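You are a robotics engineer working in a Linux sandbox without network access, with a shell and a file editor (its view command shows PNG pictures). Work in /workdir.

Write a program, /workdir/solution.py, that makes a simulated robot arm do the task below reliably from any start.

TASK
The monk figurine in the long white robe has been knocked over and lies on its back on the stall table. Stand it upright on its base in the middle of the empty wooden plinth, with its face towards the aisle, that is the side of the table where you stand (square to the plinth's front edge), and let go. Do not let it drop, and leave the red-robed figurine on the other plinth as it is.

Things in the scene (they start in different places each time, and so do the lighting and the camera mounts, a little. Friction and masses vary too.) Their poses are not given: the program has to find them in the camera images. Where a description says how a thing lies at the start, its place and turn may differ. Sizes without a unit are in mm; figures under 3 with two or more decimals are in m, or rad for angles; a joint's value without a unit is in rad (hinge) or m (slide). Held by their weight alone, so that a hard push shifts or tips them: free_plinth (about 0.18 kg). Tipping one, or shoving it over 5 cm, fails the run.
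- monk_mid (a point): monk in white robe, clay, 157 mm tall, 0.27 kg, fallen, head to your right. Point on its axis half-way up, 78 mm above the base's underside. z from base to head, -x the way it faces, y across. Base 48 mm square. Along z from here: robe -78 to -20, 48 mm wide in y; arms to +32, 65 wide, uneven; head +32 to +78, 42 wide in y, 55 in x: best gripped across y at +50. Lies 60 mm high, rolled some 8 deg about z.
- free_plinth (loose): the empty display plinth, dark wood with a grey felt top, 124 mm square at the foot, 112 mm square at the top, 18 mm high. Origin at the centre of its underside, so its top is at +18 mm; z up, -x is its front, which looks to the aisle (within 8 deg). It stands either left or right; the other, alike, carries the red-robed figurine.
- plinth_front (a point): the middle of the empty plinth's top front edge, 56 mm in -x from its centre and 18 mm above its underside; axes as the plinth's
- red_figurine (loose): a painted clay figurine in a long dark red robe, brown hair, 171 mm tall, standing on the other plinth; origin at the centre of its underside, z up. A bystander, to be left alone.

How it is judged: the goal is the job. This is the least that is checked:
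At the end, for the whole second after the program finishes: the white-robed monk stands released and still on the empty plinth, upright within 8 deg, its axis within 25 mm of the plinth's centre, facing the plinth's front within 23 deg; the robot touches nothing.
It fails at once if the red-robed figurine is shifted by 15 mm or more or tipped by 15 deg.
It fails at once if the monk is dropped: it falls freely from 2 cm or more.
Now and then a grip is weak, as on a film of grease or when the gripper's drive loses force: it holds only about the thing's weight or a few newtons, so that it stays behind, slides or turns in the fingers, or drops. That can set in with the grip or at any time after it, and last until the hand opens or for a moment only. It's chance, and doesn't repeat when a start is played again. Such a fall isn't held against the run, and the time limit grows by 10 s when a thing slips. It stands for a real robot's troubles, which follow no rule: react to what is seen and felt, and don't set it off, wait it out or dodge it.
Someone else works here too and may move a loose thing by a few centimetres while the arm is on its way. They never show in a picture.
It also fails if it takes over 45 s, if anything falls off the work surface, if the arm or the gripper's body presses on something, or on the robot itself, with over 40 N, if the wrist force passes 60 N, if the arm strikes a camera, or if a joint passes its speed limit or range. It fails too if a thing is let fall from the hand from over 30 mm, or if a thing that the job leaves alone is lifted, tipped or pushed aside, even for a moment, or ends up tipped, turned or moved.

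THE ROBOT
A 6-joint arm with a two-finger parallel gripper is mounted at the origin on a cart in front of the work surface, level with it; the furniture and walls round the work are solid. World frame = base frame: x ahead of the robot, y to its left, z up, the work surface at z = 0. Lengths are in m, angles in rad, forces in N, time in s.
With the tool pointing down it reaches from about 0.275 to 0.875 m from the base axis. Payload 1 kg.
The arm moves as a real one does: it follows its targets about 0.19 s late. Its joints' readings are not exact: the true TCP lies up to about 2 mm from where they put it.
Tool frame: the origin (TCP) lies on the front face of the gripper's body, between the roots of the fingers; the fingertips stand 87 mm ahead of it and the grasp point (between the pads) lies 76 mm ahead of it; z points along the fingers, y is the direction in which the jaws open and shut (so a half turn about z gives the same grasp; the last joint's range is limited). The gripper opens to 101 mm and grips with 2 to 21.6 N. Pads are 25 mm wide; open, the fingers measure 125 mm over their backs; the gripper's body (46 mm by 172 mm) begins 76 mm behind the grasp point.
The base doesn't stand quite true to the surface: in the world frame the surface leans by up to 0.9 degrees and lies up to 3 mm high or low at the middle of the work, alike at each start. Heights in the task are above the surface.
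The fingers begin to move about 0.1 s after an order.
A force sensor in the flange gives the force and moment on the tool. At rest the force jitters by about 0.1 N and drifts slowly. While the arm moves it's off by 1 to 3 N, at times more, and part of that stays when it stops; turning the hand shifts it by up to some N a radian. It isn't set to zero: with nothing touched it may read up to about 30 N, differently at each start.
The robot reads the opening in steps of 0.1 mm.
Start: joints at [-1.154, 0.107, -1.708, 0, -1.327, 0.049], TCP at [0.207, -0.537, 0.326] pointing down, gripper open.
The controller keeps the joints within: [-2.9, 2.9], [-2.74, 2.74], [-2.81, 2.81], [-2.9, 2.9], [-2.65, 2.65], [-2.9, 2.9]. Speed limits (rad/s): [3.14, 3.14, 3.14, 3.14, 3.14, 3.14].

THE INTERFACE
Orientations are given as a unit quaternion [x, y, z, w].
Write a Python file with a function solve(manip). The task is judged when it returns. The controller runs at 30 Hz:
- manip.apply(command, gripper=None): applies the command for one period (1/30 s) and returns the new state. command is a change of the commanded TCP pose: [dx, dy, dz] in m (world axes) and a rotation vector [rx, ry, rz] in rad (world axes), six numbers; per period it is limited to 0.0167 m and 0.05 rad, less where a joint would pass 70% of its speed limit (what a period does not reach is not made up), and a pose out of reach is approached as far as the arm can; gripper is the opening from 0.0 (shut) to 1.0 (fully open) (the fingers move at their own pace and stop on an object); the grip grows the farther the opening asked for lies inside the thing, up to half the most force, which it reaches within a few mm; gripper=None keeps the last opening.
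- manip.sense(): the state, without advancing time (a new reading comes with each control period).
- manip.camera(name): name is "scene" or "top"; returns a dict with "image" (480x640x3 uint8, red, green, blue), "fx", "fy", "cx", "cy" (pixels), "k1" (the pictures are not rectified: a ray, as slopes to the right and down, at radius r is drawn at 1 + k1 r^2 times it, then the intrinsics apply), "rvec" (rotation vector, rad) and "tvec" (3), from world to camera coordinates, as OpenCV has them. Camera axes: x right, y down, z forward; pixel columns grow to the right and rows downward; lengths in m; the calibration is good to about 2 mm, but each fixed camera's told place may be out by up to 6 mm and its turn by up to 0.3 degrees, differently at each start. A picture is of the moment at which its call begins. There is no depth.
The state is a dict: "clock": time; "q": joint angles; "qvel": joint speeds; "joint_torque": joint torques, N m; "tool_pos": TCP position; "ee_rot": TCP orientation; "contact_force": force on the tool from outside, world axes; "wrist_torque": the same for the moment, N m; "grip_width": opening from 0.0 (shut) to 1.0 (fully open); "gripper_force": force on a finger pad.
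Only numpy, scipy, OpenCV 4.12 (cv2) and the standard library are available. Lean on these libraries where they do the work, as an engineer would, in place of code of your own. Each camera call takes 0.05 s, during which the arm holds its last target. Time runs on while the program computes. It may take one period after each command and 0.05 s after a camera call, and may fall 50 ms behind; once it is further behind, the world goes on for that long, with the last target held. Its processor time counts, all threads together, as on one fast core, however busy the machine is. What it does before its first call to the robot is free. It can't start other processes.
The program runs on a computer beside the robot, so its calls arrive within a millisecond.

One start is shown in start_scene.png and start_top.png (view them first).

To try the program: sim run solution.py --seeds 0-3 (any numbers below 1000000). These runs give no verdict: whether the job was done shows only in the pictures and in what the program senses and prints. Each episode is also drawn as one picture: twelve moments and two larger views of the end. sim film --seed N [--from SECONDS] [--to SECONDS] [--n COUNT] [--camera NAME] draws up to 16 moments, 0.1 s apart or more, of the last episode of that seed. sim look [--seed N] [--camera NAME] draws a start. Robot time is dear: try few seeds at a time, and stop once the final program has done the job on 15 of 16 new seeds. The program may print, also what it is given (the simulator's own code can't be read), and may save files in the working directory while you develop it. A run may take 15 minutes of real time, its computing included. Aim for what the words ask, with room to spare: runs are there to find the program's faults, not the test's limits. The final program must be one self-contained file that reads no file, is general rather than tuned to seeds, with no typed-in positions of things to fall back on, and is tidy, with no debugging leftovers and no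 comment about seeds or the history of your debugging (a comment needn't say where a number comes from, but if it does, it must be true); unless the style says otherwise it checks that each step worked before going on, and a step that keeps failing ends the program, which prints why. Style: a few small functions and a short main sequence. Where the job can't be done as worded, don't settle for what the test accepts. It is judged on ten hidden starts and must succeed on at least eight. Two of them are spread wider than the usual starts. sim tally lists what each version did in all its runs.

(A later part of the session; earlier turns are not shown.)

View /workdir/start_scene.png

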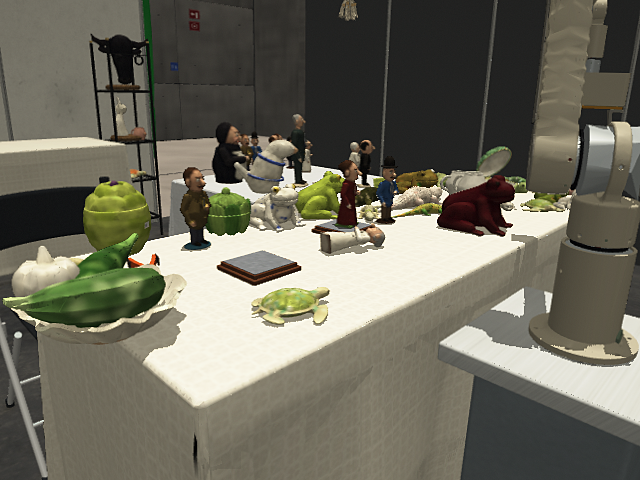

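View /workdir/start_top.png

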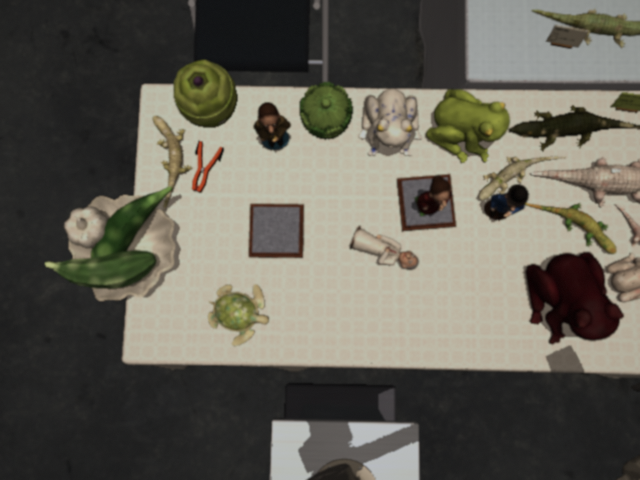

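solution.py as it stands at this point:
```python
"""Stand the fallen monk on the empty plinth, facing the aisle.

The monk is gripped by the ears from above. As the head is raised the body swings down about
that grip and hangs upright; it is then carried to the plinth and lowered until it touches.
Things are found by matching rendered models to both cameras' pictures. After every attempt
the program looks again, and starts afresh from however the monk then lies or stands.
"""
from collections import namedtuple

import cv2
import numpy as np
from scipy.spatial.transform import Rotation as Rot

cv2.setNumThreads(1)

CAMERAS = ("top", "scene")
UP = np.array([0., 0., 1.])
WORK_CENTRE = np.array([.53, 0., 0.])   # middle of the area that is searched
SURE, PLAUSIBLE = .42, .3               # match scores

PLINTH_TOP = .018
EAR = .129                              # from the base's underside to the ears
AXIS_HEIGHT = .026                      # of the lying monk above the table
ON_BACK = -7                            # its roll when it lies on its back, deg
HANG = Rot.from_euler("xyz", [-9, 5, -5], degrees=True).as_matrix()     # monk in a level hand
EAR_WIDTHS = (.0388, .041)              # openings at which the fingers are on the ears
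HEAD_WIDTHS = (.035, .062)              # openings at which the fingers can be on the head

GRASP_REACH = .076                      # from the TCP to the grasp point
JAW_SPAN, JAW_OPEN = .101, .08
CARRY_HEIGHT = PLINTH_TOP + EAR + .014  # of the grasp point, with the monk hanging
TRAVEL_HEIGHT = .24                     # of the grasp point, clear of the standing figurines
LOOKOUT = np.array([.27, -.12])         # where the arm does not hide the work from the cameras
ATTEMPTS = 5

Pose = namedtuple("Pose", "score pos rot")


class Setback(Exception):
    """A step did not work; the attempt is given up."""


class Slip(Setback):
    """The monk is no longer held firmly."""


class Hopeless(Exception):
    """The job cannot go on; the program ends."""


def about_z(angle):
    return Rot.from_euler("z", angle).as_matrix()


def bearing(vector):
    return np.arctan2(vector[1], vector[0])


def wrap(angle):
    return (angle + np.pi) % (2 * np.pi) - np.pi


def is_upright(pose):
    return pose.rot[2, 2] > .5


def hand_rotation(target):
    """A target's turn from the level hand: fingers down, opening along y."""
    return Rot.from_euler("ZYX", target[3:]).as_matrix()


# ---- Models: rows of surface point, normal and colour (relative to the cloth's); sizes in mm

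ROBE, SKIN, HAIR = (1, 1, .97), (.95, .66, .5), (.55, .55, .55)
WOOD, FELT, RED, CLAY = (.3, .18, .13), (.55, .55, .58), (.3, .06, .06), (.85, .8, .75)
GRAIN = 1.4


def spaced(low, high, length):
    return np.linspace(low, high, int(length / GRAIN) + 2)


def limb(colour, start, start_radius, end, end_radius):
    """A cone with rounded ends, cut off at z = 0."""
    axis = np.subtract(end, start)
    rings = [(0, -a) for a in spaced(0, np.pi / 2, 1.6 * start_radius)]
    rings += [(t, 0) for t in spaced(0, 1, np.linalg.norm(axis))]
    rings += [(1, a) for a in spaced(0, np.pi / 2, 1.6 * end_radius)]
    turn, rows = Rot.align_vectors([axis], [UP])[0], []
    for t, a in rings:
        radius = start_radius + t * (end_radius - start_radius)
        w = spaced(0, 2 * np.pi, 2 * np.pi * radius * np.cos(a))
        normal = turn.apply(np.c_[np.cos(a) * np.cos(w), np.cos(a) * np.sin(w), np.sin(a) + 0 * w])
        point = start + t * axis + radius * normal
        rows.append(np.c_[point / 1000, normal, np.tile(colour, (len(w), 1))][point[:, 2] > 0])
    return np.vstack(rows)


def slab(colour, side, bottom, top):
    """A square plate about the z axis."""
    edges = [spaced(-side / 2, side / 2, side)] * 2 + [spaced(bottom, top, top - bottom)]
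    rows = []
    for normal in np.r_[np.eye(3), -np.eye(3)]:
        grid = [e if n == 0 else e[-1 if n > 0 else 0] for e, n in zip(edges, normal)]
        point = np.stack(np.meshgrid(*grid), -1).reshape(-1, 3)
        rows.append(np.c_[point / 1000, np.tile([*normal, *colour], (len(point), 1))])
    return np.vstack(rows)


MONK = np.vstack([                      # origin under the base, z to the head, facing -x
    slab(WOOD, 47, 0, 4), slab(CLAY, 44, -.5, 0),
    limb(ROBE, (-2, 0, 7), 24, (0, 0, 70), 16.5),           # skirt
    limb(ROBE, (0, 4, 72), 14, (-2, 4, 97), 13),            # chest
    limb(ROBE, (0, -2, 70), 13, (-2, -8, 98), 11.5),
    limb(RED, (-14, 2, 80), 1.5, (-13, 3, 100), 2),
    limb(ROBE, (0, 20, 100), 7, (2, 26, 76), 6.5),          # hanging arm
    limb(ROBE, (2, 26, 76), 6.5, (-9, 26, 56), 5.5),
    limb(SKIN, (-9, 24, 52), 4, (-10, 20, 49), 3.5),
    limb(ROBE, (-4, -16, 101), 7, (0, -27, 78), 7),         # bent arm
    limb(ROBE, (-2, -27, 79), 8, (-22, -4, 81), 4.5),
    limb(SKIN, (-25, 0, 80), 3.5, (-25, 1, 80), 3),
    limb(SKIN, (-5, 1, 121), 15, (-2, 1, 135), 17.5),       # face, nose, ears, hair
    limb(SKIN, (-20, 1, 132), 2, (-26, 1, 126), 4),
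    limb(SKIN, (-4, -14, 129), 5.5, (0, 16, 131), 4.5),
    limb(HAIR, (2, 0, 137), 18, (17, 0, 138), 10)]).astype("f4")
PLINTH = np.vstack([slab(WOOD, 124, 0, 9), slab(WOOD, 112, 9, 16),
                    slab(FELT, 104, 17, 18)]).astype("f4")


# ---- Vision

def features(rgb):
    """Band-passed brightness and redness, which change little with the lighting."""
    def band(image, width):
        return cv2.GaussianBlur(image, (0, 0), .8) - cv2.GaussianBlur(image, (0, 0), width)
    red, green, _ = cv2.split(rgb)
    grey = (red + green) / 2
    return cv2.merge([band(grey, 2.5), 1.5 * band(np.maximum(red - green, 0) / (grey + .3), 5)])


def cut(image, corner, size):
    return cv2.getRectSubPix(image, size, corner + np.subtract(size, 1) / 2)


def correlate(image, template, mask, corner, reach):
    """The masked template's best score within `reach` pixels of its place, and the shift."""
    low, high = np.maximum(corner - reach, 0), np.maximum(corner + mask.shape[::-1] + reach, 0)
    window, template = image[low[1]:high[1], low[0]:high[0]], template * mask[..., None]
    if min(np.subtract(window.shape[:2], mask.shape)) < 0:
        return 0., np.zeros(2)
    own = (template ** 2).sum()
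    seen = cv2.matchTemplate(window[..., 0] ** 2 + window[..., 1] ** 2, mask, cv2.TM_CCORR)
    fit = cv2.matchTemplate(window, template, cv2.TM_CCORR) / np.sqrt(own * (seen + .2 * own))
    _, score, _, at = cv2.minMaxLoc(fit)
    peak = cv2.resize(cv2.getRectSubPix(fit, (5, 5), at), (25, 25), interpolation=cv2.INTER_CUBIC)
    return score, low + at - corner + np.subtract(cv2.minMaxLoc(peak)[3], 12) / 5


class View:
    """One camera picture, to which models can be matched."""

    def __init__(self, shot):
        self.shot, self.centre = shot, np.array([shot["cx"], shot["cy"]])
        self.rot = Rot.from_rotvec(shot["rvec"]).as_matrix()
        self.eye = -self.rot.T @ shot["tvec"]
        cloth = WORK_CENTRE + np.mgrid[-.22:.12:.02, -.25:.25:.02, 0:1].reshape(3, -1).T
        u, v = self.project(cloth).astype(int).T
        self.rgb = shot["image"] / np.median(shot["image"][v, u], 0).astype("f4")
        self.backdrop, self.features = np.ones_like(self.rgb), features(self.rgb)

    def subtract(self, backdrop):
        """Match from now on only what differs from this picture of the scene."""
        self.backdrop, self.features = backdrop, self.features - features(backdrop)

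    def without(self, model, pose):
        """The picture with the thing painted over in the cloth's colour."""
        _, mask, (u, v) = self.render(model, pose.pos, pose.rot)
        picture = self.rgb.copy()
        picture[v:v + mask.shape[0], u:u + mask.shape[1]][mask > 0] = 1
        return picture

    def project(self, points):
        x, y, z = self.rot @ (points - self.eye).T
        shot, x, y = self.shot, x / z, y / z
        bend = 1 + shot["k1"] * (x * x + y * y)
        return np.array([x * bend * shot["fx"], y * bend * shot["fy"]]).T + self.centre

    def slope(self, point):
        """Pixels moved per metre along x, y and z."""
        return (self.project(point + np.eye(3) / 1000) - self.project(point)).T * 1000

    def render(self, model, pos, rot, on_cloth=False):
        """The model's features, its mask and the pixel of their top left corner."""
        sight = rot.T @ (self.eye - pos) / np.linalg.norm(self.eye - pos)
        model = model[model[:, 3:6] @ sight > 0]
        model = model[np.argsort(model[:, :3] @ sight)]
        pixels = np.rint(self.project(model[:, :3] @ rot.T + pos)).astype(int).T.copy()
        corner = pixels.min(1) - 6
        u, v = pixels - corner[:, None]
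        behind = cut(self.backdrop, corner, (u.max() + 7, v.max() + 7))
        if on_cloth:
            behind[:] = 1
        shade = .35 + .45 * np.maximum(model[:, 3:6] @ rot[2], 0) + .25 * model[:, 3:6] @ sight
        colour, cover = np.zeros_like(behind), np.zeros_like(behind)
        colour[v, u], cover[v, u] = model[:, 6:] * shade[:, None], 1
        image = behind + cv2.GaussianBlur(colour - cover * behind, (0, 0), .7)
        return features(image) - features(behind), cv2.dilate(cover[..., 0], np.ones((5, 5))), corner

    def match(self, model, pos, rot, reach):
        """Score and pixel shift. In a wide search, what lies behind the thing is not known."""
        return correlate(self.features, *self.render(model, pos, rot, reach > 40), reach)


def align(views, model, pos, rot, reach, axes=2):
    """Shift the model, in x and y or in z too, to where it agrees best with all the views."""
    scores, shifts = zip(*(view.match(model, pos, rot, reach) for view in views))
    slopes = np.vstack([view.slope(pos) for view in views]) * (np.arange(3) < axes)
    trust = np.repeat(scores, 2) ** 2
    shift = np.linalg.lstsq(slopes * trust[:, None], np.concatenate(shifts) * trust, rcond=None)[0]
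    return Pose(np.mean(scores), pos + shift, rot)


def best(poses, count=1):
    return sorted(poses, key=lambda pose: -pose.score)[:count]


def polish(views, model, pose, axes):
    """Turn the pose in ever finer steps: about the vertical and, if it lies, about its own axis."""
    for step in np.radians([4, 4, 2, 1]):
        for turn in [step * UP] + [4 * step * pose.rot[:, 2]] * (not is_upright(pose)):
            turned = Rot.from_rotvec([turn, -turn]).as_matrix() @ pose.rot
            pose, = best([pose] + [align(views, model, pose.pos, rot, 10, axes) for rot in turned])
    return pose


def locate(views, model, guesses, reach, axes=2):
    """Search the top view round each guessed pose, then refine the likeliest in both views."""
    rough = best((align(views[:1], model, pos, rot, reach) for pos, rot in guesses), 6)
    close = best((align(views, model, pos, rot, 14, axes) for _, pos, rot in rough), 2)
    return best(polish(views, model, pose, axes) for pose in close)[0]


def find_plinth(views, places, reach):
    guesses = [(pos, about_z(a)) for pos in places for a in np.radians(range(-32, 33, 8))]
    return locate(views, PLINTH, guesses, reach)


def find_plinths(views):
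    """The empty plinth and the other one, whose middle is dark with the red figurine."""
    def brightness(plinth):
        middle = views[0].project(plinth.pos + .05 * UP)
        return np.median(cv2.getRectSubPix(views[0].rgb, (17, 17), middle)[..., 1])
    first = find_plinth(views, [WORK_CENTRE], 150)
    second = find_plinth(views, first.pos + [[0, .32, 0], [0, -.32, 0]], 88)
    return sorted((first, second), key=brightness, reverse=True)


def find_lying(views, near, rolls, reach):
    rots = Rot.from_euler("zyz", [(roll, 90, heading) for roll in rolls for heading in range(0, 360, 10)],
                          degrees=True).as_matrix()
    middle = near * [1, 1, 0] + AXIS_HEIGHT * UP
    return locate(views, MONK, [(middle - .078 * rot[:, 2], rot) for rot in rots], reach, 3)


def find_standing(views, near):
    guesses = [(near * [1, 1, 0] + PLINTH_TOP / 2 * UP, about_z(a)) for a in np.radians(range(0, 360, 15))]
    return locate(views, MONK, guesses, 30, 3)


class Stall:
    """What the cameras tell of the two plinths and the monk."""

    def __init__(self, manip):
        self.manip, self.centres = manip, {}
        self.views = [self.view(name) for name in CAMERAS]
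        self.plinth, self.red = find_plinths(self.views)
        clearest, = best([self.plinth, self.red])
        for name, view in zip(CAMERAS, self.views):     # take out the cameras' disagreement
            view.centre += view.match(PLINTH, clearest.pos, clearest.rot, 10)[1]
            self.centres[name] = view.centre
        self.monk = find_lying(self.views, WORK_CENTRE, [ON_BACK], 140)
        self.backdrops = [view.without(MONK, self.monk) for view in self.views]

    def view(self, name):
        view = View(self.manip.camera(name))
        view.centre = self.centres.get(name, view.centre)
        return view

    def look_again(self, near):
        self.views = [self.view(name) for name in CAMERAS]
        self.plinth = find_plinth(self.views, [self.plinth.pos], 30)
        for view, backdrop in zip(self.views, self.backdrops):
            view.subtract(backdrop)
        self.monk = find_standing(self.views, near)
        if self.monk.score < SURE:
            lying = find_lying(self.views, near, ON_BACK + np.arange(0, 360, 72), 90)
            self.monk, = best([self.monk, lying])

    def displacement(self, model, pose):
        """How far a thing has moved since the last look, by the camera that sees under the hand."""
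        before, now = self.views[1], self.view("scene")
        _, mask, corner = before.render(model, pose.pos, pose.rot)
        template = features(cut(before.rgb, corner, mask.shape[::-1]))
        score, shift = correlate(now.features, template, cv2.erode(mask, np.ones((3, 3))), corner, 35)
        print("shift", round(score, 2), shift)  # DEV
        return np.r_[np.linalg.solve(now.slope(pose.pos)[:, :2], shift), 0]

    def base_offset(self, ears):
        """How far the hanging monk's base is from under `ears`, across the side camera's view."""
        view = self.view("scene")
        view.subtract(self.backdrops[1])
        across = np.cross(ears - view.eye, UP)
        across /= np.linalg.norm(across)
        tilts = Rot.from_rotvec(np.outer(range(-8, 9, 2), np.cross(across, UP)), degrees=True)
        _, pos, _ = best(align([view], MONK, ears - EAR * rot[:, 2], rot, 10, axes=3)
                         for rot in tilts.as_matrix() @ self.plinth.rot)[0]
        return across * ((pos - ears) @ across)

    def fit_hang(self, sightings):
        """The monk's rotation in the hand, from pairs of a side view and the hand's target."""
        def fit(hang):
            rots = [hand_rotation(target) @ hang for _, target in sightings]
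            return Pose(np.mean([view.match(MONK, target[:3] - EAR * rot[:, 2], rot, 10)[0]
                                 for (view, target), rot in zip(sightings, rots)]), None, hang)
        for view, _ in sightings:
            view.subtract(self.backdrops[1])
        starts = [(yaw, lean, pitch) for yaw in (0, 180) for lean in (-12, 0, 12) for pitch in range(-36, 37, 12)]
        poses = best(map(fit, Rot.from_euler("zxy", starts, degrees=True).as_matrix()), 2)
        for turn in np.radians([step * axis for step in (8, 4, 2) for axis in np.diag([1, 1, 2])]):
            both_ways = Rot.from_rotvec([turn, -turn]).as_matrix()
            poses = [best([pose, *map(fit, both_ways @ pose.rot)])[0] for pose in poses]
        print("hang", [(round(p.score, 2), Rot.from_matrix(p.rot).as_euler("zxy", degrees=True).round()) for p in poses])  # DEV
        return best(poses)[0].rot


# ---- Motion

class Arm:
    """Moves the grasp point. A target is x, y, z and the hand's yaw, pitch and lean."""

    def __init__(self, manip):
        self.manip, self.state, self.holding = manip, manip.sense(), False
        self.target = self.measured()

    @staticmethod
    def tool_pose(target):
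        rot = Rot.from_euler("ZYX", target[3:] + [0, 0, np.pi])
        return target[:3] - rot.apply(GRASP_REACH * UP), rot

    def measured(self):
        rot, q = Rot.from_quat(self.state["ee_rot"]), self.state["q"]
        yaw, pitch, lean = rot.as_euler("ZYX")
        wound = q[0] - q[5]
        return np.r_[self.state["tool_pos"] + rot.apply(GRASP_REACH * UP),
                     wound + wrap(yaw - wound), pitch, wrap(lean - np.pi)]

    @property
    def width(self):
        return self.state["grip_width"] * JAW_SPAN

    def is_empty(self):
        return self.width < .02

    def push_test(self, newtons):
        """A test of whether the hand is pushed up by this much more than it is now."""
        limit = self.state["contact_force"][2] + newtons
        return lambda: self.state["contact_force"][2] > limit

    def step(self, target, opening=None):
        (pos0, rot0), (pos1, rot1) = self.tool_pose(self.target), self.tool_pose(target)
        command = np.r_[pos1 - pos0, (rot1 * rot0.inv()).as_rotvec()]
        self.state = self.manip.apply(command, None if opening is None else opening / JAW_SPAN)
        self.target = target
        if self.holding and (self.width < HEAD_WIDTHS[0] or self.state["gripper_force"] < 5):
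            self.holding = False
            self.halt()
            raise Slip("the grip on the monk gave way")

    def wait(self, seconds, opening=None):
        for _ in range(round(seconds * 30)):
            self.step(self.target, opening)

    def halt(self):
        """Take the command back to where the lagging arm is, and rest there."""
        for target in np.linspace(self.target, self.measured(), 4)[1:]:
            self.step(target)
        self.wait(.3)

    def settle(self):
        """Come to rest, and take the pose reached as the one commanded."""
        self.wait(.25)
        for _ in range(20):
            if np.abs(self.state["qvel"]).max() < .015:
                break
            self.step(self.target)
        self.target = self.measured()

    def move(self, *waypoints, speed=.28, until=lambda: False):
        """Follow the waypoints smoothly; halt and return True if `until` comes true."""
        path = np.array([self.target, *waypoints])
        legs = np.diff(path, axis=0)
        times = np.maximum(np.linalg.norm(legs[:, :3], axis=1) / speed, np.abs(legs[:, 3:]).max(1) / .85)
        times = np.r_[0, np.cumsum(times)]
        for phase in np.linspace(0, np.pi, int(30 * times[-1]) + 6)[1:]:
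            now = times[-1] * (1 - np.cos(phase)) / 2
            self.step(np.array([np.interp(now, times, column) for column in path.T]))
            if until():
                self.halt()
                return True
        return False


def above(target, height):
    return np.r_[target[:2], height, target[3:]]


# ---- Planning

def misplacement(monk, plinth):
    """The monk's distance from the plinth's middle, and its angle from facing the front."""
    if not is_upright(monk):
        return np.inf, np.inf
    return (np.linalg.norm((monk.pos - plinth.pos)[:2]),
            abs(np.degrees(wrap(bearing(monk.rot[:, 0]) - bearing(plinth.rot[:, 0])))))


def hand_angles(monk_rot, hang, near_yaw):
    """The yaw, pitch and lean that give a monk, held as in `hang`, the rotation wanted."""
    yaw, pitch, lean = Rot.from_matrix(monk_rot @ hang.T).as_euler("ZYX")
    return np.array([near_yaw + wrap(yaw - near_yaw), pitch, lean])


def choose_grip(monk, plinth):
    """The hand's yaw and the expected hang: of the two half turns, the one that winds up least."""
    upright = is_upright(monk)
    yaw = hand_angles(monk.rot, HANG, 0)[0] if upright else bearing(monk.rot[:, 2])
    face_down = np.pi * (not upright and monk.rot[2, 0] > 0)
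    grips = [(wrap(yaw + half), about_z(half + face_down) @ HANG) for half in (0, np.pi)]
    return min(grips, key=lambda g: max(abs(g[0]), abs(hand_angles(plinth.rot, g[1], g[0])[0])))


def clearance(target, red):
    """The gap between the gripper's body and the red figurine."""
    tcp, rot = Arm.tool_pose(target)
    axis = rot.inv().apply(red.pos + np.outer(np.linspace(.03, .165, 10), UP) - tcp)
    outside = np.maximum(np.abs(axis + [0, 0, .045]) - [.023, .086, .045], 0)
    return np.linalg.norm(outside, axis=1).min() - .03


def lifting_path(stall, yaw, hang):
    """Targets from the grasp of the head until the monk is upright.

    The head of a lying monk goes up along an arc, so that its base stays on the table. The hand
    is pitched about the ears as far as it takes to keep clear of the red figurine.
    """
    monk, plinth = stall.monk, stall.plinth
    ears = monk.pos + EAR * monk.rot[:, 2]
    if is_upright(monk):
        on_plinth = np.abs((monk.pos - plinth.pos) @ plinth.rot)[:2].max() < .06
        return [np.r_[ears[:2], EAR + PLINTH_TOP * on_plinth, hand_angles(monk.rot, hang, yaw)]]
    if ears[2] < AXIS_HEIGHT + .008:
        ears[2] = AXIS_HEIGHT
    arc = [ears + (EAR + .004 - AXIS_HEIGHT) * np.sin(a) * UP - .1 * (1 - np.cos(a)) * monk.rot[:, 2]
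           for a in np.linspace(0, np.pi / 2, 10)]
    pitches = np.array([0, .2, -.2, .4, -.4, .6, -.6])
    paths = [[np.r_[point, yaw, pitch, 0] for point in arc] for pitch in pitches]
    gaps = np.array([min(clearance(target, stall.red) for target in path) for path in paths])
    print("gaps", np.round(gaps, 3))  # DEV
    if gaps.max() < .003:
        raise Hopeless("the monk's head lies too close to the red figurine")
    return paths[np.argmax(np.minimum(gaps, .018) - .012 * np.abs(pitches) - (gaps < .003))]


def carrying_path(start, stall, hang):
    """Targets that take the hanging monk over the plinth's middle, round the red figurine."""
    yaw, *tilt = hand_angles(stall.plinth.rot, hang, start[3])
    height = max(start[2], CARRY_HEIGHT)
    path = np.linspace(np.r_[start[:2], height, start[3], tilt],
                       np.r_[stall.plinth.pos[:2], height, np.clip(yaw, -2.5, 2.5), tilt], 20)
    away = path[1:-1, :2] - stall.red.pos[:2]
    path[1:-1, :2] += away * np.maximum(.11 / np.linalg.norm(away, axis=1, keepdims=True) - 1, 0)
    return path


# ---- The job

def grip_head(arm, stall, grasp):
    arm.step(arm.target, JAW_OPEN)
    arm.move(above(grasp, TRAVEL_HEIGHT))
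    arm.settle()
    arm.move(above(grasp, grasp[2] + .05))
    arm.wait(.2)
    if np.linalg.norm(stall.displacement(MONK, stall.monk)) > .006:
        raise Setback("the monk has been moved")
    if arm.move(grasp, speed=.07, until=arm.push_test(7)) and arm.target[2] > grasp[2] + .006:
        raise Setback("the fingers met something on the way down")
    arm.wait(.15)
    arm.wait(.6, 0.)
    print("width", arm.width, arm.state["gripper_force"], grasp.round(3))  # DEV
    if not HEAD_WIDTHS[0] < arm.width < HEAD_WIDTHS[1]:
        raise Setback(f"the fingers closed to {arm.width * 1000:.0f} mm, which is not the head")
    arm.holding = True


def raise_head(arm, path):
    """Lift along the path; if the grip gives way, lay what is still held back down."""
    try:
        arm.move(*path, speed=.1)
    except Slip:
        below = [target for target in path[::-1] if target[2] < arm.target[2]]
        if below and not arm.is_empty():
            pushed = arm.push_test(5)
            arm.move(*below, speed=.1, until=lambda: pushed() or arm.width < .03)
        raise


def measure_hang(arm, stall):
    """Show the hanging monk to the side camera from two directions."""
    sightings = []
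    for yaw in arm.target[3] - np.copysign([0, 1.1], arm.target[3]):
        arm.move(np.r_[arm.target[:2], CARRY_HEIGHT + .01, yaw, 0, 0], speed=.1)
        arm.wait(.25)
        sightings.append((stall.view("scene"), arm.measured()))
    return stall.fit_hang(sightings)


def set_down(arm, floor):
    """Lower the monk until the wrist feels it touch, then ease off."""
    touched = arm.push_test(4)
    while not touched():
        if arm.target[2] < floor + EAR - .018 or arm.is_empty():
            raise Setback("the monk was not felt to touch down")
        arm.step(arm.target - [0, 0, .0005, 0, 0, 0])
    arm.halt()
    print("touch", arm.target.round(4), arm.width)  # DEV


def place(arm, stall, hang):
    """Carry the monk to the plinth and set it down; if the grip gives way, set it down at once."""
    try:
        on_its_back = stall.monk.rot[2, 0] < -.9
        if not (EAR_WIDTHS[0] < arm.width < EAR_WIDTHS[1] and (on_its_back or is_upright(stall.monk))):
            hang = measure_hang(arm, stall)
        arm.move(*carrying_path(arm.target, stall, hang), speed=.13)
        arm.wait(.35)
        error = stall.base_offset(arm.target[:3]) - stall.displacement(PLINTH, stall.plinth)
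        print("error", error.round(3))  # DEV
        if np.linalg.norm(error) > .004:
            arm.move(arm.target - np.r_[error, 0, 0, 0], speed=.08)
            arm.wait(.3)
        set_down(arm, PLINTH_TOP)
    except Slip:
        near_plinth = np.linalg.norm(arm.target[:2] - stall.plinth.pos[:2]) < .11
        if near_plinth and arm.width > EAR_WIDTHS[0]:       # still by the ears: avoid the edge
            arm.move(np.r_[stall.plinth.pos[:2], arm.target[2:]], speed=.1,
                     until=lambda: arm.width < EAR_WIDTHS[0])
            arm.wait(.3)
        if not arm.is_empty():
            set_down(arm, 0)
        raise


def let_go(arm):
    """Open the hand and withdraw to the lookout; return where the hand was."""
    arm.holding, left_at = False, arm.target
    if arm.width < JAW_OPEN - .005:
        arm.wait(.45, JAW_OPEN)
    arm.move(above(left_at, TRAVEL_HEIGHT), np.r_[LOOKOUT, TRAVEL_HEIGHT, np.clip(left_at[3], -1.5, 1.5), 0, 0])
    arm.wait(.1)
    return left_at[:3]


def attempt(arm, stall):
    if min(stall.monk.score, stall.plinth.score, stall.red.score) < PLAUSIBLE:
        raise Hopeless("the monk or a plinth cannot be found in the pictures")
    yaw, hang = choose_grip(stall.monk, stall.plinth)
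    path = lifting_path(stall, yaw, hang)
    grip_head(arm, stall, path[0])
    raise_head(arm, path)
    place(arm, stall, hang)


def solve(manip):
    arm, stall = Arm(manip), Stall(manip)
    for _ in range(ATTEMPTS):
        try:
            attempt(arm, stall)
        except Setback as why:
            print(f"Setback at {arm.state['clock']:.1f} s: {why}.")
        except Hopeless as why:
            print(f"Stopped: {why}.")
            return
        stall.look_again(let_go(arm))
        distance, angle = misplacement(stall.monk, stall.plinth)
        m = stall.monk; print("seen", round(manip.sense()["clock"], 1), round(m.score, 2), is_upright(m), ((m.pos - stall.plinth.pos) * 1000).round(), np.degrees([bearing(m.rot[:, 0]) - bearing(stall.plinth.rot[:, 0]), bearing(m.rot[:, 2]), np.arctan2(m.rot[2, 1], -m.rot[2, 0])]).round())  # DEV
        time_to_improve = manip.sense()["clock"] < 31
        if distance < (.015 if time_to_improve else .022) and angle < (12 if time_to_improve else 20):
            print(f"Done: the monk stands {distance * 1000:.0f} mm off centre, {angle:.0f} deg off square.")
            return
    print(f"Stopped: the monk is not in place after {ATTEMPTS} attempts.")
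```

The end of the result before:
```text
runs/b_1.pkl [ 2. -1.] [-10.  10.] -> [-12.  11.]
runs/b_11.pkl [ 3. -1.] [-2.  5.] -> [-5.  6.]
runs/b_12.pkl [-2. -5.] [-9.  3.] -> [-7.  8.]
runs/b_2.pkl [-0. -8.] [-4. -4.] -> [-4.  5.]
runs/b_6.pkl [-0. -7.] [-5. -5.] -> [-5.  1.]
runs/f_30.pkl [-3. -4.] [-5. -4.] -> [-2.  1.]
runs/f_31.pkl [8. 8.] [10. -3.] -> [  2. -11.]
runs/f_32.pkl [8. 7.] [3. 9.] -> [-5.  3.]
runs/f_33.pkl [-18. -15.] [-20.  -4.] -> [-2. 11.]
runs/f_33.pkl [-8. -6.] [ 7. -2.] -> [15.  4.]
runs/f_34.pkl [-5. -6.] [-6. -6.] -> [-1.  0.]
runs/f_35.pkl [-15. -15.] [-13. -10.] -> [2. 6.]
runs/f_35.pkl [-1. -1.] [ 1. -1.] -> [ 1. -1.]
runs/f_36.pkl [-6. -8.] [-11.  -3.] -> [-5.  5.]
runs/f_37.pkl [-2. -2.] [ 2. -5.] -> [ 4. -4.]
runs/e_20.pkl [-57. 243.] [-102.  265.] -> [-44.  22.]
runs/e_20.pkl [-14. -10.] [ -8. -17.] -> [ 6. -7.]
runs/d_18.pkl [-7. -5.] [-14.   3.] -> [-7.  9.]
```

```bash
cd /workdir; python3 - <<'E'
s=open('solution.py').read()
def rep(a,b):
    global s
    assert a in s,a
    s=s.replace(a,b,1)
rep('''        _, pos, _ = best(align([view], MONK, ears - EAR * rot[:, 2], rot, 10, axes=3)
                         for rot in tilts.as_matrix() @ self.plinth.rot)[0]
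        return across * ((pos - ears) @ across)
''','''        monk, = best(align([view], MONK, ears - EAR * rot[:, 2], rot, 10, axes=3)
                     for rot in tilts.as_matrix() @ self.plinth.rot)
        return across * ((monk.pos - ears) @ across) * (monk.score > PLAUSIBLE)
''')
rep("score, shift = correlate(now","_, shift = correlate(now")
s=''.join(l for l in s.splitlines(True) if '# DEV' not in l)
a=s.index('def place('); b=s.index('def let_go')
s=s[:a]+'''def carry(arm, stall, hang):
    """Bring the monk's base over the middle of the plinth, as both are seen on arrival."""
    on_ears = EAR_WIDTHS[0] < arm.width < EAR_WIDTHS[1]
    was_face_up = stall.monk.rot[2, 0] < -.9
    if not (on_ears and (was_face_up or is_upright(stall.monk))):
        hang = measure_hang(arm, stall)
    arm.move(*carrying_path(arm.target, stall, hang), speed=.13)
    arm.wait(.35)
    error = stall.base_offset(arm.target[:3]) - stall.displacement(PLINTH, stall.plinth)
    if np.linalg.norm(error) > .004:
        arm.move(arm.target - np.r_[error, 0, 0, 0], speed=.08)
        arm.wait(.3)


def place(arm, stall, hang):
    """Carry the monk to the plinth and set it down; if the grip gives way, set it down at once."""
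    try:
        carry(arm, stall, hang)
        set_down(arm, PLINTH_TOP)
    except Slip:
        near_plinth = np.linalg.norm(arm.target[:2] - stall.plinth.pos[:2]) < .11
        if near_plinth and arm.width > EAR_WIDTHS[0]:       # still by the ears: avoid the edge
            arm.move(np.r_[stall.plinth.pos[:2], arm.target[2:]], speed=.1,
                     until=lambda: arm.width < EAR_WIDTHS[0])
            arm.wait(.3)
        if not arm.is_empty():
            set_down(arm, 0)
        raise


'''+s[b:]
rep("    arm.move(above(left_at, TRAVEL_HEIGHT), np.r_[LOOKOUT, TRAVEL_HEIGHT, np.clip(left_at[3], -1.5, 1.5), 0, 0])","    arm.move(above(left_at, TRAVEL_HEIGHT),\n             np.r_[LOOKOUT, TRAVEL_HEIGHT, np.clip(left_at[3], -1.5, 1.5), 0, 0])")
rep('''        starts = [(yaw, lean, pitch) for yaw in (0, 180) for lean in (-12, 0, 12) for pitch in range(-36, 37, 12)]
''','''        starts = list(product((0, 180), (-12, 0, 12), range(-36, 37, 12)))
''')
rep("from collections import namedtuple\n","from collections import namedtuple\nfrom itertools import product\n")
rep('''    rots = Rot.from_euler("zyz", [(roll, 90, heading) for roll in rolls for heading in range(0, 360, 10)],
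                          degrees=True).as_matrix()
''','''    angles = list(product(rolls, [90], range(0, 360, 10)))
    rots = Rot.from_euler("zyz", angles, degrees=True).as_matrix()
''')
rep('''        time_to_improve = manip.sense()["clock"] < 31
        if distance < (.015 if time_to_improve else .022) and angle < (12 if time_to_improve else 20):
''','''        max_distance, max_angle = AIM if manip.sense()["clock"] < LAST_RETOUCH else AIM_WHEN_LATE
        if distance < max_distance and angle < max_angle:
''')
rep("ATTEMPTS = 5\n","\nATTEMPTS = 5\nAIM, AIM_WHEN_LATE = (.015, 12), (.022, 20)     # off centre (m) and off square (deg)\nLAST_RETOUCH = 31                       # s; after this a further attempt may not finish in time\n")
open('solution.py','w').write(s)
E
cat solution.py; awk 'length>108' solution.py; python3 -m pyflakes solution.py
```

```text
"""Stand the fallen monk on the empty plinth, facing the aisle.

The monk is gripped by the ears from above. As the head is raised the body swings down about
that grip and hangs upright; it is then carried to the plinth and lowered until it touches.
Things are found by matching rendered models to both cameras' pictures. After every attempt
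the program looks again, and starts afresh from however the monk then lies or stands.
"""
from collections import namedtuple
from itertools import product

import cv2
import numpy as np
from scipy.spatial.transform import Rotation as Rot

cv2.setNumThreads(1)

CAMERAS = ("top", "scene")
UP = np.array([0., 0., 1.])
WORK_CENTRE = np.array([.53, 0., 0.])   # middle of the area that is searched
SURE, PLAUSIBLE = .42, .3               # match scores

PLINTH_TOP = .018
EAR = .129                              # from the base's underside to the ears
AXIS_HEIGHT = .026                      # of the lying monk above the table
ON_BACK = -7                            # its roll when it lies on its back, deg
HANG = Rot.from_euler("xyz", [-9, 5, -5], degrees=True).as_matrix()     # monk in a level hand
EAR_WIDTHS = (.0388, .041)              # openings at which the fingers are on the ears
HEAD_WIDTHS = (.035, .062)              # openings at which the fingers can be on the head

GRASP_REACH = .076                      # from the TCP to the grasp point
JAW_SPAN, JAW_OPEN = .101, .08
CARRY_HEIGHT = PLINTH_TOP + EAR + .014  # of the grasp point, with the monk hanging
TRAVEL_HEIGHT = .24                     # of the grasp point, clear of the standing figurines
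LOOKOUT = np.array([.27, -.12])         # where the arm does not hide the work from the cameras

ATTEMPTS = 5
AIM, AIM_WHEN_LATE = (.015, 12), (.022, 20)     # off centre (m) and off square (deg)
LAST_RETOUCH = 31                       # s; after this a further attempt may not finish in time

Pose = namedtuple("Pose", "score pos rot")


class Setback(Exception):
    """A step did not work; the attempt is given up."""


class Slip(Setback):
    """The monk is no longer held firmly."""


class Hopeless(Exception):
    """The job cannot go on; the program ends."""


def about_z(angle):
    return Rot.from_euler("z", angle).as_matrix()


def bearing(vector):
    return np.arctan2(vector[1], vector[0])


def wrap(angle):
    return (angle + np.pi) % (2 * np.pi) - np.pi


def is_upright(pose):
    return pose.rot[2, 2] > .5


def hand_rotation(target):
    """A target's turn from the level hand: fingers down, opening along y."""
    return Rot.from_euler("ZYX", target[3:]).as_matrix()


# ---- Models: rows of surface point, normal and colour (relative to the cloth's); sizes in mm

ROBE, SKIN, HAIR = (1, 1, .97), (.95, .66, .5), (.55, .55, .55)
WOOD, FELT, RED, CLAY = (.3, .18, .13), (.55, .55, .58), (.3, .06, .06), (.85, .8, .75)
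GRAIN = 1.4


def spaced(low, high, length):
    return np.linspace(low, high, int(length / GRAIN) + 2)


def limb(colour, start, start_radius, end, end_radius):
    """A cone with rounded ends, cut off at z = 0."""
    axis = np.subtract(end, start)
    rings = [(0, -a) for a in spaced(0, np.pi / 2, 1.6 * start_radius)]
    rings += [(t, 0) for t in spaced(0, 1, np.linalg.norm(axis))]
    rings += [(1, a) for a in spaced(0, np.pi / 2, 1.6 * end_radius)]
    turn, rows = Rot.align_vectors([axis], [UP])[0], []
    for t, a in rings:
        radius = start_radius + t * (end_radius - start_radius)
        w = spaced(0, 2 * np.pi, 2 * np.pi * radius * np.cos(a))
        normal = turn.apply(np.c_[np.cos(a) * np.cos(w), np.cos(a) * np.sin(w), np.sin(a) + 0 * w])
        point = start + t * axis + radius * normal
        rows.append(np.c_[point / 1000, normal, np.tile(colour, (len(w), 1))][point[:, 2] > 0])
    return np.vstack(rows)


def slab(colour, side, bottom, top):
    """A square plate about the z axis."""
    edges = [spaced(-side / 2, side / 2, side)] * 2 + [spaced(bottom, top, top - bottom)]
    rows = []
    for normal in np.r_[np.eye(3), -np.eye(3)]:
        grid = [e if n == 0 else e[-1 if n > 0 else 0] for e, n in zip(edges, normal)]
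        point = np.stack(np.meshgrid(*grid), -1).reshape(-1, 3)
        rows.append(np.c_[point / 1000, np.tile([*normal, *colour], (len(point), 1))])
    return np.vstack(rows)


MONK = np.vstack([                      # origin under the base, z to the head, facing -x
    slab(WOOD, 47, 0, 4), slab(CLAY, 44, -.5, 0),
    limb(ROBE, (-2, 0, 7), 24, (0, 0, 70), 16.5),           # skirt
    limb(ROBE, (0, 4, 72), 14, (-2, 4, 97), 13),            # chest
    limb(ROBE, (0, -2, 70), 13, (-2, -8, 98), 11.5),
    limb(RED, (-14, 2, 80), 1.5, (-13, 3, 100), 2),
    limb(ROBE, (0, 20, 100), 7, (2, 26, 76), 6.5),          # hanging arm
    limb(ROBE, (2, 26, 76), 6.5, (-9, 26, 56), 5.5),
    limb(SKIN, (-9, 24, 52), 4, (-10, 20, 49), 3.5),
    limb(ROBE, (-4, -16, 101), 7, (0, -27, 78), 7),         # bent arm
    limb(ROBE, (-2, -27, 79), 8, (-22, -4, 81), 4.5),
    limb(SKIN, (-25, 0, 80), 3.5, (-25, 1, 80), 3),
    limb(SKIN, (-5, 1, 121), 15, (-2, 1, 135), 17.5),       # face, nose, ears, hair
    limb(SKIN, (-20, 1, 132), 2, (-26, 1, 126), 4),
    limb(SKIN, (-4, -14, 129), 5.5, (0, 16, 131), 4.5),
    limb(HAIR, (2, 0, 137), 18, (17, 0, 138), 10)]).astype("f4")
PLINTH = np.vstack([slab(WOOD, 124, 0, 9), slab(WOOD, 112, 9, 16),
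                    slab(FELT, 104, 17, 18)]).astype("f4")


# ---- Vision

def features(rgb):
    """Band-passed brightness and redness, which change little with the lighting."""
    def band(image, width):
        return cv2.GaussianBlur(image, (0, 0), .8) - cv2.GaussianBlur(image, (0, 0), width)
    red, green, _ = cv2.split(rgb)
    grey = (red + green) / 2
    return cv2.merge([band(grey, 2.5), 1.5 * band(np.maximum(red - green, 0) / (grey + .3), 5)])


def cut(image, corner, size):
    return cv2.getRectSubPix(image, size, corner + np.subtract(size, 1) / 2)


def correlate(image, template, mask, corner, reach):
    """The masked template's best score within `reach` pixels of its place, and the shift."""
    low, high = np.maximum(corner - reach, 0), np.maximum(corner + mask.shape[::-1] + reach, 0)
    window, template = image[low[1]:high[1], low[0]:high[0]], template * mask[..., None]
    if min(np.subtract(window.shape[:2], mask.shape)) < 0:
        return 0., np.zeros(2)
    own = (template ** 2).sum()
    seen = cv2.matchTemplate(window[..., 0] ** 2 + window[..., 1] ** 2, mask, cv2.TM_CCORR)
    fit = cv2.matchTemplate(window, template, cv2.TM_CCORR) / np.sqrt(own * (seen + .2 * own))
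    _, score, _, at = cv2.minMaxLoc(fit)
    peak = cv2.resize(cv2.getRectSubPix(fit, (5, 5), at), (25, 25), interpolation=cv2.INTER_CUBIC)
    return score, low + at - corner + np.subtract(cv2.minMaxLoc(peak)[3], 12) / 5


class View:
    """One camera picture, to which models can be matched."""

    def __init__(self, shot):
        self.shot, self.centre = shot, np.array([shot["cx"], shot["cy"]])
        self.rot = Rot.from_rotvec(shot["rvec"]).as_matrix()
        self.eye = -self.rot.T @ shot["tvec"]
        cloth = WORK_CENTRE + np.mgrid[-.22:.12:.02, -.25:.25:.02, 0:1].reshape(3, -1).T
        u, v = self.project(cloth).astype(int).T
        self.rgb = shot["image"] / np.median(shot["image"][v, u], 0).astype("f4")
        self.backdrop, self.features = np.ones_like(self.rgb), features(self.rgb)

    def subtract(self, backdrop):
        """Match from now on only what differs from this picture of the scene."""
        self.backdrop, self.features = backdrop, self.features - features(backdrop)

    def without(self, model, pose):
        """The picture with the thing painted over in the cloth's colour."""
        _, mask, (u, v) = self.render(model, pose.pos, pose.rot)
        picture = self.rgb.copy()
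        picture[v:v + mask.shape[0], u:u + mask.shape[1]][mask > 0] = 1
        return picture

    def project(self, points):
        x, y, z = self.rot @ (points - self.eye).T
        shot, x, y = self.shot, x / z, y / z
        bend = 1 + shot["k1"] * (x * x + y * y)
        return np.array([x * bend * shot["fx"], y * bend * shot["fy"]]).T + self.centre

    def slope(self, point):
        """Pixels moved per metre along x, y and z."""
        return (self.project(point + np.eye(3) / 1000) - self.project(point)).T * 1000

    def render(self, model, pos, rot, on_cloth=False):
        """The model's features, its mask and the pixel of their top left corner."""
        sight = rot.T @ (self.eye - pos) / np.linalg.norm(self.eye - pos)
        model = model[model[:, 3:6] @ sight > 0]
        model = model[np.argsort(model[:, :3] @ sight)]
        pixels = np.rint(self.project(model[:, :3] @ rot.T + pos)).astype(int).T.copy()
        corner = pixels.min(1) - 6
        u, v = pixels - corner[:, None]
        behind = cut(self.backdrop, corner, (u.max() + 7, v.max() + 7))
        if on_cloth:
            behind[:] = 1
        shade = .35 + .45 * np.maximum(model[:, 3:6] @ rot[2], 0) + .25 * model[:, 3:6] @ sight
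        colour, cover = np.zeros_like(behind), np.zeros_like(behind)
        colour[v, u], cover[v, u] = model[:, 6:] * shade[:, None], 1
        image = behind + cv2.GaussianBlur(colour - cover * behind, (0, 0), .7)
        return features(image) - features(behind), cv2.dilate(cover[..., 0], np.ones((5, 5))), corner

    def match(self, model, pos, rot, reach):
        """Score and pixel shift. In a wide search, what lies behind the thing is not known."""
        return correlate(self.features, *self.render(model, pos, rot, reach > 40), reach)


def align(views, model, pos, rot, reach, axes=2):
    """Shift the model, in x and y or in z too, to where it agrees best with all the views."""
    scores, shifts = zip(*(view.match(model, pos, rot, reach) for view in views))
    slopes = np.vstack([view.slope(pos) for view in views]) * (np.arange(3) < axes)
    trust = np.repeat(scores, 2) ** 2
    shift = np.linalg.lstsq(slopes * trust[:, None], np.concatenate(shifts) * trust, rcond=None)[0]
    return Pose(np.mean(scores), pos + shift, rot)


def best(poses, count=1):
    return sorted(poses, key=lambda pose: -pose.score)[:count]


def polish(views, model, pose, axes):
    """Turn the pose in ever finer steps: about the vertical and, if it lies, about its own axis."""
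    for step in np.radians([4, 4, 2, 1]):
        for turn in [step * UP] + [4 * step * pose.rot[:, 2]] * (not is_upright(pose)):
            turned = Rot.from_rotvec([turn, -turn]).as_matrix() @ pose.rot
            pose, = best([pose] + [align(views, model, pose.pos, rot, 10, axes) for rot in turned])
    return pose


def locate(views, model, guesses, reach, axes=2):
    """Search the top view round each guessed pose, then refine the likeliest in both views."""
    rough = best((align(views[:1], model, pos, rot, reach) for pos, rot in guesses), 6)
    close = best((align(views, model, pos, rot, 14, axes) for _, pos, rot in rough), 2)
    return best(polish(views, model, pose, axes) for pose in close)[0]


def find_plinth(views, places, reach):
    guesses = [(pos, about_z(a)) for pos in places for a in np.radians(range(-32, 33, 8))]
    return locate(views, PLINTH, guesses, reach)


def find_plinths(views):
    """The empty plinth and the other one, whose middle is dark with the red figurine."""
    def brightness(plinth):
        middle = views[0].project(plinth.pos + .05 * UP)
        return np.median(cv2.getRectSubPix(views[0].rgb, (17, 17), middle)[..., 1])
    first = find_plinth(views, [WORK_CENTRE], 150)
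    second = find_plinth(views, first.pos + [[0, .32, 0], [0, -.32, 0]], 88)
    return sorted((first, second), key=brightness, reverse=True)


def find_lying(views, near, rolls, reach):
    angles = list(product(rolls, [90], range(0, 360, 10)))
    rots = Rot.from_euler("zyz", angles, degrees=True).as_matrix()
    middle = near * [1, 1, 0] + AXIS_HEIGHT * UP
    return locate(views, MONK, [(middle - .078 * rot[:, 2], rot) for rot in rots], reach, 3)


def find_standing(views, near):
    guesses = [(near * [1, 1, 0] + PLINTH_TOP / 2 * UP, about_z(a)) for a in np.radians(range(0, 360, 15))]
    return locate(views, MONK, guesses, 30, 3)


class Stall:
    """What the cameras tell of the two plinths and the monk."""

    def __init__(self, manip):
        self.manip, self.centres = manip, {}
        self.views = [self.view(name) for name in CAMERAS]
        self.plinth, self.red = find_plinths(self.views)
        clearest, = best([self.plinth, self.red])
        for name, view in zip(CAMERAS, self.views):     # take out the cameras' disagreement
            view.centre += view.match(PLINTH, clearest.pos, clearest.rot, 10)[1]
            self.centres[name] = view.centre
        self.monk = find_lying(self.views, WORK_CENTRE, [ON_BACK], 140)
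        self.backdrops = [view.without(MONK, self.monk) for view in self.views]

    def view(self, name):
        view = View(self.manip.camera(name))
        view.centre = self.centres.get(name, view.centre)
        return view

    def look_again(self, near):
        self.views = [self.view(name) for name in CAMERAS]
        self.plinth = find_plinth(self.views, [self.plinth.pos], 30)
        for view, backdrop in zip(self.views, self.backdrops):
            view.subtract(backdrop)
        self.monk = find_standing(self.views, near)
        if self.monk.score < SURE:
            lying = find_lying(self.views, near, ON_BACK + np.arange(0, 360, 72), 90)
            self.monk, = best([self.monk, lying])

    def displacement(self, model, pose):
        """How far a thing has moved since the last look, by the camera that sees under the hand."""
        before, now = self.views[1], self.view("scene")
        _, mask, corner = before.render(model, pose.pos, pose.rot)
        template = features(cut(before.rgb, corner, mask.shape[::-1]))
        _, shift = correlate(now.features, template, cv2.erode(mask, np.ones((3, 3))), corner, 35)
        return np.r_[np.linalg.solve(now.slope(pose.pos)[:, :2], shift), 0]

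    def base_offset(self, ears):
        """How far the hanging monk's base is from under `ears`, across the side camera's view."""
        view = self.view("scene")
        view.subtract(self.backdrops[1])
        across = np.cross(ears - view.eye, UP)
        across /= np.linalg.norm(across)
        tilts = Rot.from_rotvec(np.outer(range(-8, 9, 2), np.cross(across, UP)), degrees=True)
        monk, = best(align([view], MONK, ears - EAR * rot[:, 2], rot, 10, axes=3)
                     for rot in tilts.as_matrix() @ self.plinth.rot)
        return across * ((monk.pos - ears) @ across) * (monk.score > PLAUSIBLE)

    def fit_hang(self, sightings):
        """The monk's rotation in the hand, from pairs of a side view and the hand's target."""
        def fit(hang):
            rots = [hand_rotation(target) @ hang for _, target in sightings]
            return Pose(np.mean([view.match(MONK, target[:3] - EAR * rot[:, 2], rot, 10)[0]
                                 for (view, target), rot in zip(sightings, rots)]), None, hang)
        for view, _ in sightings:
            view.subtract(self.backdrops[1])
        starts = list(product((0, 180), (-12, 0, 12), range(-36, 37, 12)))
        poses = best(map(fit, Rot.from_euler("zxy", starts, degrees=True).as_matrix()), 2)
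        for turn in np.radians([step * axis for step in (8, 4, 2) for axis in np.diag([1, 1, 2])]):
            both_ways = Rot.from_rotvec([turn, -turn]).as_matrix()
            poses = [best([pose, *map(fit, both_ways @ pose.rot)])[0] for pose in poses]
        return best(poses)[0].rot


# ---- Motion

class Arm:
    """Moves the grasp point. A target is x, y, z and the hand's yaw, pitch and lean."""

    def __init__(self, manip):
        self.manip, self.state, self.holding = manip, manip.sense(), False
        self.target = self.measured()

    @staticmethod
    def tool_pose(target):
        rot = Rot.from_euler("ZYX", target[3:] + [0, 0, np.pi])
        return target[:3] - rot.apply(GRASP_REACH * UP), rot

    def measured(self):
        rot, q = Rot.from_quat(self.state["ee_rot"]), self.state["q"]
        yaw, pitch, lean = rot.as_euler("ZYX")
        wound = q[0] - q[5]
        return np.r_[self.state["tool_pos"] + rot.apply(GRASP_REACH * UP),
                     wound + wrap(yaw - wound), pitch, wrap(lean - np.pi)]

    @property
    def width(self):
        return self.state["grip_width"] * JAW_SPAN

    def is_empty(self):
        return self.width < .02

    def push_test(self, newtons):
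        """A test of whether the hand is pushed up by this much more than it is now."""
        limit = self.state["contact_force"][2] + newtons
        return lambda: self.state["contact_force"][2] > limit

    def step(self, target, opening=None):
        (pos0, rot0), (pos1, rot1) = self.tool_pose(self.target), self.tool_pose(target)
        command = np.r_[pos1 - pos0, (rot1 * rot0.inv()).as_rotvec()]
        self.state = self.manip.apply(command, None if opening is None else opening / JAW_SPAN)
        self.target = target
        if self.holding and (self.width < HEAD_WIDTHS[0] or self.state["gripper_force"] < 5):
            self.holding = False
            self.halt()
            raise Slip("the grip on the monk gave way")

    def wait(self, seconds, opening=None):
        for _ in range(round(seconds * 30)):
            self.step(self.target, opening)

    def halt(self):
        """Take the command back to where the lagging arm is, and rest there."""
        for target in np.linspace(self.target, self.measured(), 4)[1:]:
            self.step(target)
        self.wait(.3)

    def settle(self):
        """Come to rest, and take the pose reached as the one commanded."""
        self.wait(.25)
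        for _ in range(20):
            if np.abs(self.state["qvel"]).max() < .015:
                break
            self.step(self.target)
        self.target = self.measured()

    def move(self, *waypoints, speed=.28, until=lambda: False):
        """Follow the waypoints smoothly; halt and return True if `until` comes true."""
        path = np.array([self.target, *waypoints])
        legs = np.diff(path, axis=0)
        times = np.maximum(np.linalg.norm(legs[:, :3], axis=1) / speed, np.abs(legs[:, 3:]).max(1) / .85)
        times = np.r_[0, np.cumsum(times)]
        for phase in np.linspace(0, np.pi, int(30 * times[-1]) + 6)[1:]:
            now = times[-1] * (1 - np.cos(phase)) / 2
            self.step(np.array([np.interp(now, times, column) for column in path.T]))
            if until():
                self.halt()
                return True
        return False


def above(target, height):
    return np.r_[target[:2], height, target[3:]]


# ---- Planning

def misplacement(monk, plinth):
    """The monk's distance from the plinth's middle, and its angle from facing the front."""
    if not is_upright(monk):
        return np.inf, np.inf
    return (np.linalg.norm((monk.pos - plinth.pos)[:2]),
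            abs(np.degrees(wrap(bearing(monk.rot[:, 0]) - bearing(plinth.rot[:, 0])))))


def hand_angles(monk_rot, hang, near_yaw):
    """The yaw, pitch and lean that give a monk, held as in `hang`, the rotation wanted."""
    yaw, pitch, lean = Rot.from_matrix(monk_rot @ hang.T).as_euler("ZYX")
    return np.array([near_yaw + wrap(yaw - near_yaw), pitch, lean])


def choose_grip(monk, plinth):
    """The hand's yaw and the expected hang: of the two half turns, the one that winds up least."""
    upright = is_upright(monk)
    yaw = hand_angles(monk.rot, HANG, 0)[0] if upright else bearing(monk.rot[:, 2])
    face_down = np.pi * (not upright and monk.rot[2, 0] > 0)
    grips = [(wrap(yaw + half), about_z(half + face_down) @ HANG) for half in (0, np.pi)]
    return min(grips, key=lambda g: max(abs(g[0]), abs(hand_angles(plinth.rot, g[1], g[0])[0])))


def clearance(target, red):
    """The gap between the gripper's body and the red figurine."""
    tcp, rot = Arm.tool_pose(target)
    axis = rot.inv().apply(red.pos + np.outer(np.linspace(.03, .165, 10), UP) - tcp)
    outside = np.maximum(np.abs(axis + [0, 0, .045]) - [.023, .086, .045], 0)
    return np.linalg.norm(outside, axis=1).min() - .03


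def lifting_path(stall, yaw, hang):
    """Targets from the grasp of the head until the monk is upright.

    The head of a lying monk goes up along an arc, so that its base stays on the table. The hand
    is pitched about the ears as far as it takes to keep clear of the red figurine.
    """
    monk, plinth = stall.monk, stall.plinth
    ears = monk.pos + EAR * monk.rot[:, 2]
    if is_upright(monk):
        on_plinth = np.abs((monk.pos - plinth.pos) @ plinth.rot)[:2].max() < .06
        return [np.r_[ears[:2], EAR + PLINTH_TOP * on_plinth, hand_angles(monk.rot, hang, yaw)]]
    if ears[2] < AXIS_HEIGHT + .008:
        ears[2] = AXIS_HEIGHT
    arc = [ears + (EAR + .004 - AXIS_HEIGHT) * np.sin(a) * UP - .1 * (1 - np.cos(a)) * monk.rot[:, 2]
           for a in np.linspace(0, np.pi / 2, 10)]
    pitches = np.array([0, .2, -.2, .4, -.4, .6, -.6])
    paths = [[np.r_[point, yaw, pitch, 0] for point in arc] for pitch in pitches]
    gaps = np.array([min(clearance(target, stall.red) for target in path) for path in paths])
    if gaps.max() < .003:
        raise Hopeless("the monk's head lies too close to the red figurine")
    return paths[np.argmax(np.minimum(gaps, .018) - .012 * np.abs(pitches) - (gaps < .003))]


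def carrying_path(start, stall, hang):
    """Targets that take the hanging monk over the plinth's middle, round the red figurine."""
    yaw, *tilt = hand_angles(stall.plinth.rot, hang, start[3])
    height = max(start[2], CARRY_HEIGHT)
    path = np.linspace(np.r_[start[:2], height, start[3], tilt],
                       np.r_[stall.plinth.pos[:2], height, np.clip(yaw, -2.5, 2.5), tilt], 20)
    away = path[1:-1, :2] - stall.red.pos[:2]
    path[1:-1, :2] += away * np.maximum(.11 / np.linalg.norm(away, axis=1, keepdims=True) - 1, 0)
    return path


# ---- The job

def grip_head(arm, stall, grasp):
    arm.step(arm.target, JAW_OPEN)
    arm.move(above(grasp, TRAVEL_HEIGHT))
    arm.settle()
    arm.move(above(grasp, grasp[2] + .05))
    arm.wait(.2)
    if np.linalg.norm(stall.displacement(MONK, stall.monk)) > .006:
        raise Setback("the monk has been moved")
    if arm.move(grasp, speed=.07, until=arm.push_test(7)) and arm.target[2] > grasp[2] + .006:
        raise Setback("the fingers met something on the way down")
    arm.wait(.15)
    arm.wait(.6, 0.)
    if not HEAD_WIDTHS[0] < arm.width < HEAD_WIDTHS[1]:
        raise Setback(f"the fingers closed to {arm.width * 1000:.0f} mm, which is not the head")
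    arm.holding = True


def raise_head(arm, path):
    """Lift along the path; if the grip gives way, lay what is still held back down."""
    try:
        arm.move(*path, speed=.1)
    except Slip:
        below = [target for target in path[::-1] if target[2] < arm.target[2]]
        if below and not arm.is_empty():
            pushed = arm.push_test(5)
            arm.move(*below, speed=.1, until=lambda: pushed() or arm.width < .03)
        raise


def measure_hang(arm, stall):
    """Show the hanging monk to the side camera from two directions."""
    sightings = []
    for yaw in arm.target[3] - np.copysign([0, 1.1], arm.target[3]):
        arm.move(np.r_[arm.target[:2], CARRY_HEIGHT + .01, yaw, 0, 0], speed=.1)
        arm.wait(.25)
        sightings.append((stall.view("scene"), arm.measured()))
    return stall.fit_hang(sightings)


def set_down(arm, floor):
    """Lower the monk until the wrist feels it touch, then ease off."""
    touched = arm.push_test(4)
    while not touched():
        if arm.target[2] < floor + EAR - .018 or arm.is_empty():
            raise Setback("the monk was not felt to touch down")
        arm.step(arm.target - [0, 0, .0005, 0, 0, 0])
    arm.halt()


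def carry(arm, stall, hang):
    """Bring the monk's base over the middle of the plinth, as both are seen on arrival."""
    on_ears = EAR_WIDTHS[0] < arm.width < EAR_WIDTHS[1]
    was_face_up = stall.monk.rot[2, 0] < -.9
    if not (on_ears and (was_face_up or is_upright(stall.monk))):
        hang = measure_hang(arm, stall)
    arm.move(*carrying_path(arm.target, stall, hang), speed=.13)
    arm.wait(.35)
    error = stall.base_offset(arm.target[:3]) - stall.displacement(PLINTH, stall.plinth)
    if np.linalg.norm(error) > .004:
        arm.move(arm.target - np.r_[error, 0, 0, 0], speed=.08)
        arm.wait(.3)


def place(arm, stall, hang):
    """Carry the monk to the plinth and set it down; if the grip gives way, set it down at once."""
    try:
        carry(arm, stall, hang)
        set_down(arm, PLINTH_TOP)
    except Slip:
        near_plinth = np.linalg.norm(arm.target[:2] - stall.plinth.pos[:2]) < .11
        if near_plinth and arm.width > EAR_WIDTHS[0]:       # still by the ears: avoid the edge
            arm.move(np.r_[stall.plinth.pos[:2], arm.target[2:]], speed=.1,
                     until=lambda: arm.width < EAR_WIDTHS[0])
            arm.wait(.3)
        if not arm.is_empty():
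            set_down(arm, 0)
        raise


def let_go(arm):
    """Open the hand and withdraw to the lookout; return where the hand was."""
    arm.holding, left_at = False, arm.target
    if arm.width < JAW_OPEN - .005:
        arm.wait(.45, JAW_OPEN)
    arm.move(above(left_at, TRAVEL_HEIGHT),
             np.r_[LOOKOUT, TRAVEL_HEIGHT, np.clip(left_at[3], -1.5, 1.5), 0, 0])
    arm.wait(.1)
    return left_at[:3]


def attempt(arm, stall):
    if min(stall.monk.score, stall.plinth.score, stall.red.score) < PLAUSIBLE:
        raise Hopeless("the monk or a plinth cannot be found in the pictures")
    yaw, hang = choose_grip(stall.monk, stall.plinth)
    path = lifting_path(stall, yaw, hang)
    grip_head(arm, stall, path[0])
    raise_head(arm, path)
    place(arm, stall, hang)


def solve(manip):
    arm, stall = Arm(manip), Stall(manip)
    for _ in range(ATTEMPTS):
        try:
            attempt(arm, stall)
        except Setback as why:
            print(f"Setback at {arm.state['clock']:.1f} s: {why}.")
        except Hopeless as why:
            print(f"Stopped: {why}.")
            return
        stall.look_again(let_go(arm))
        distance, angle = misplacement(stall.monk, stall.plinth)
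        max_distance, max_angle = AIM if manip.sense()["clock"] < LAST_RETOUCH else AIM_WHEN_LATE
        if distance < max_distance and angle < max_angle:
            print(f"Done: the monk stands {distance * 1000:.0f} mm off centre, {angle:.0f} deg off square.")
            return
    print(f"Stopped: the monk is not in place after {ATTEMPTS} attempts.")
```

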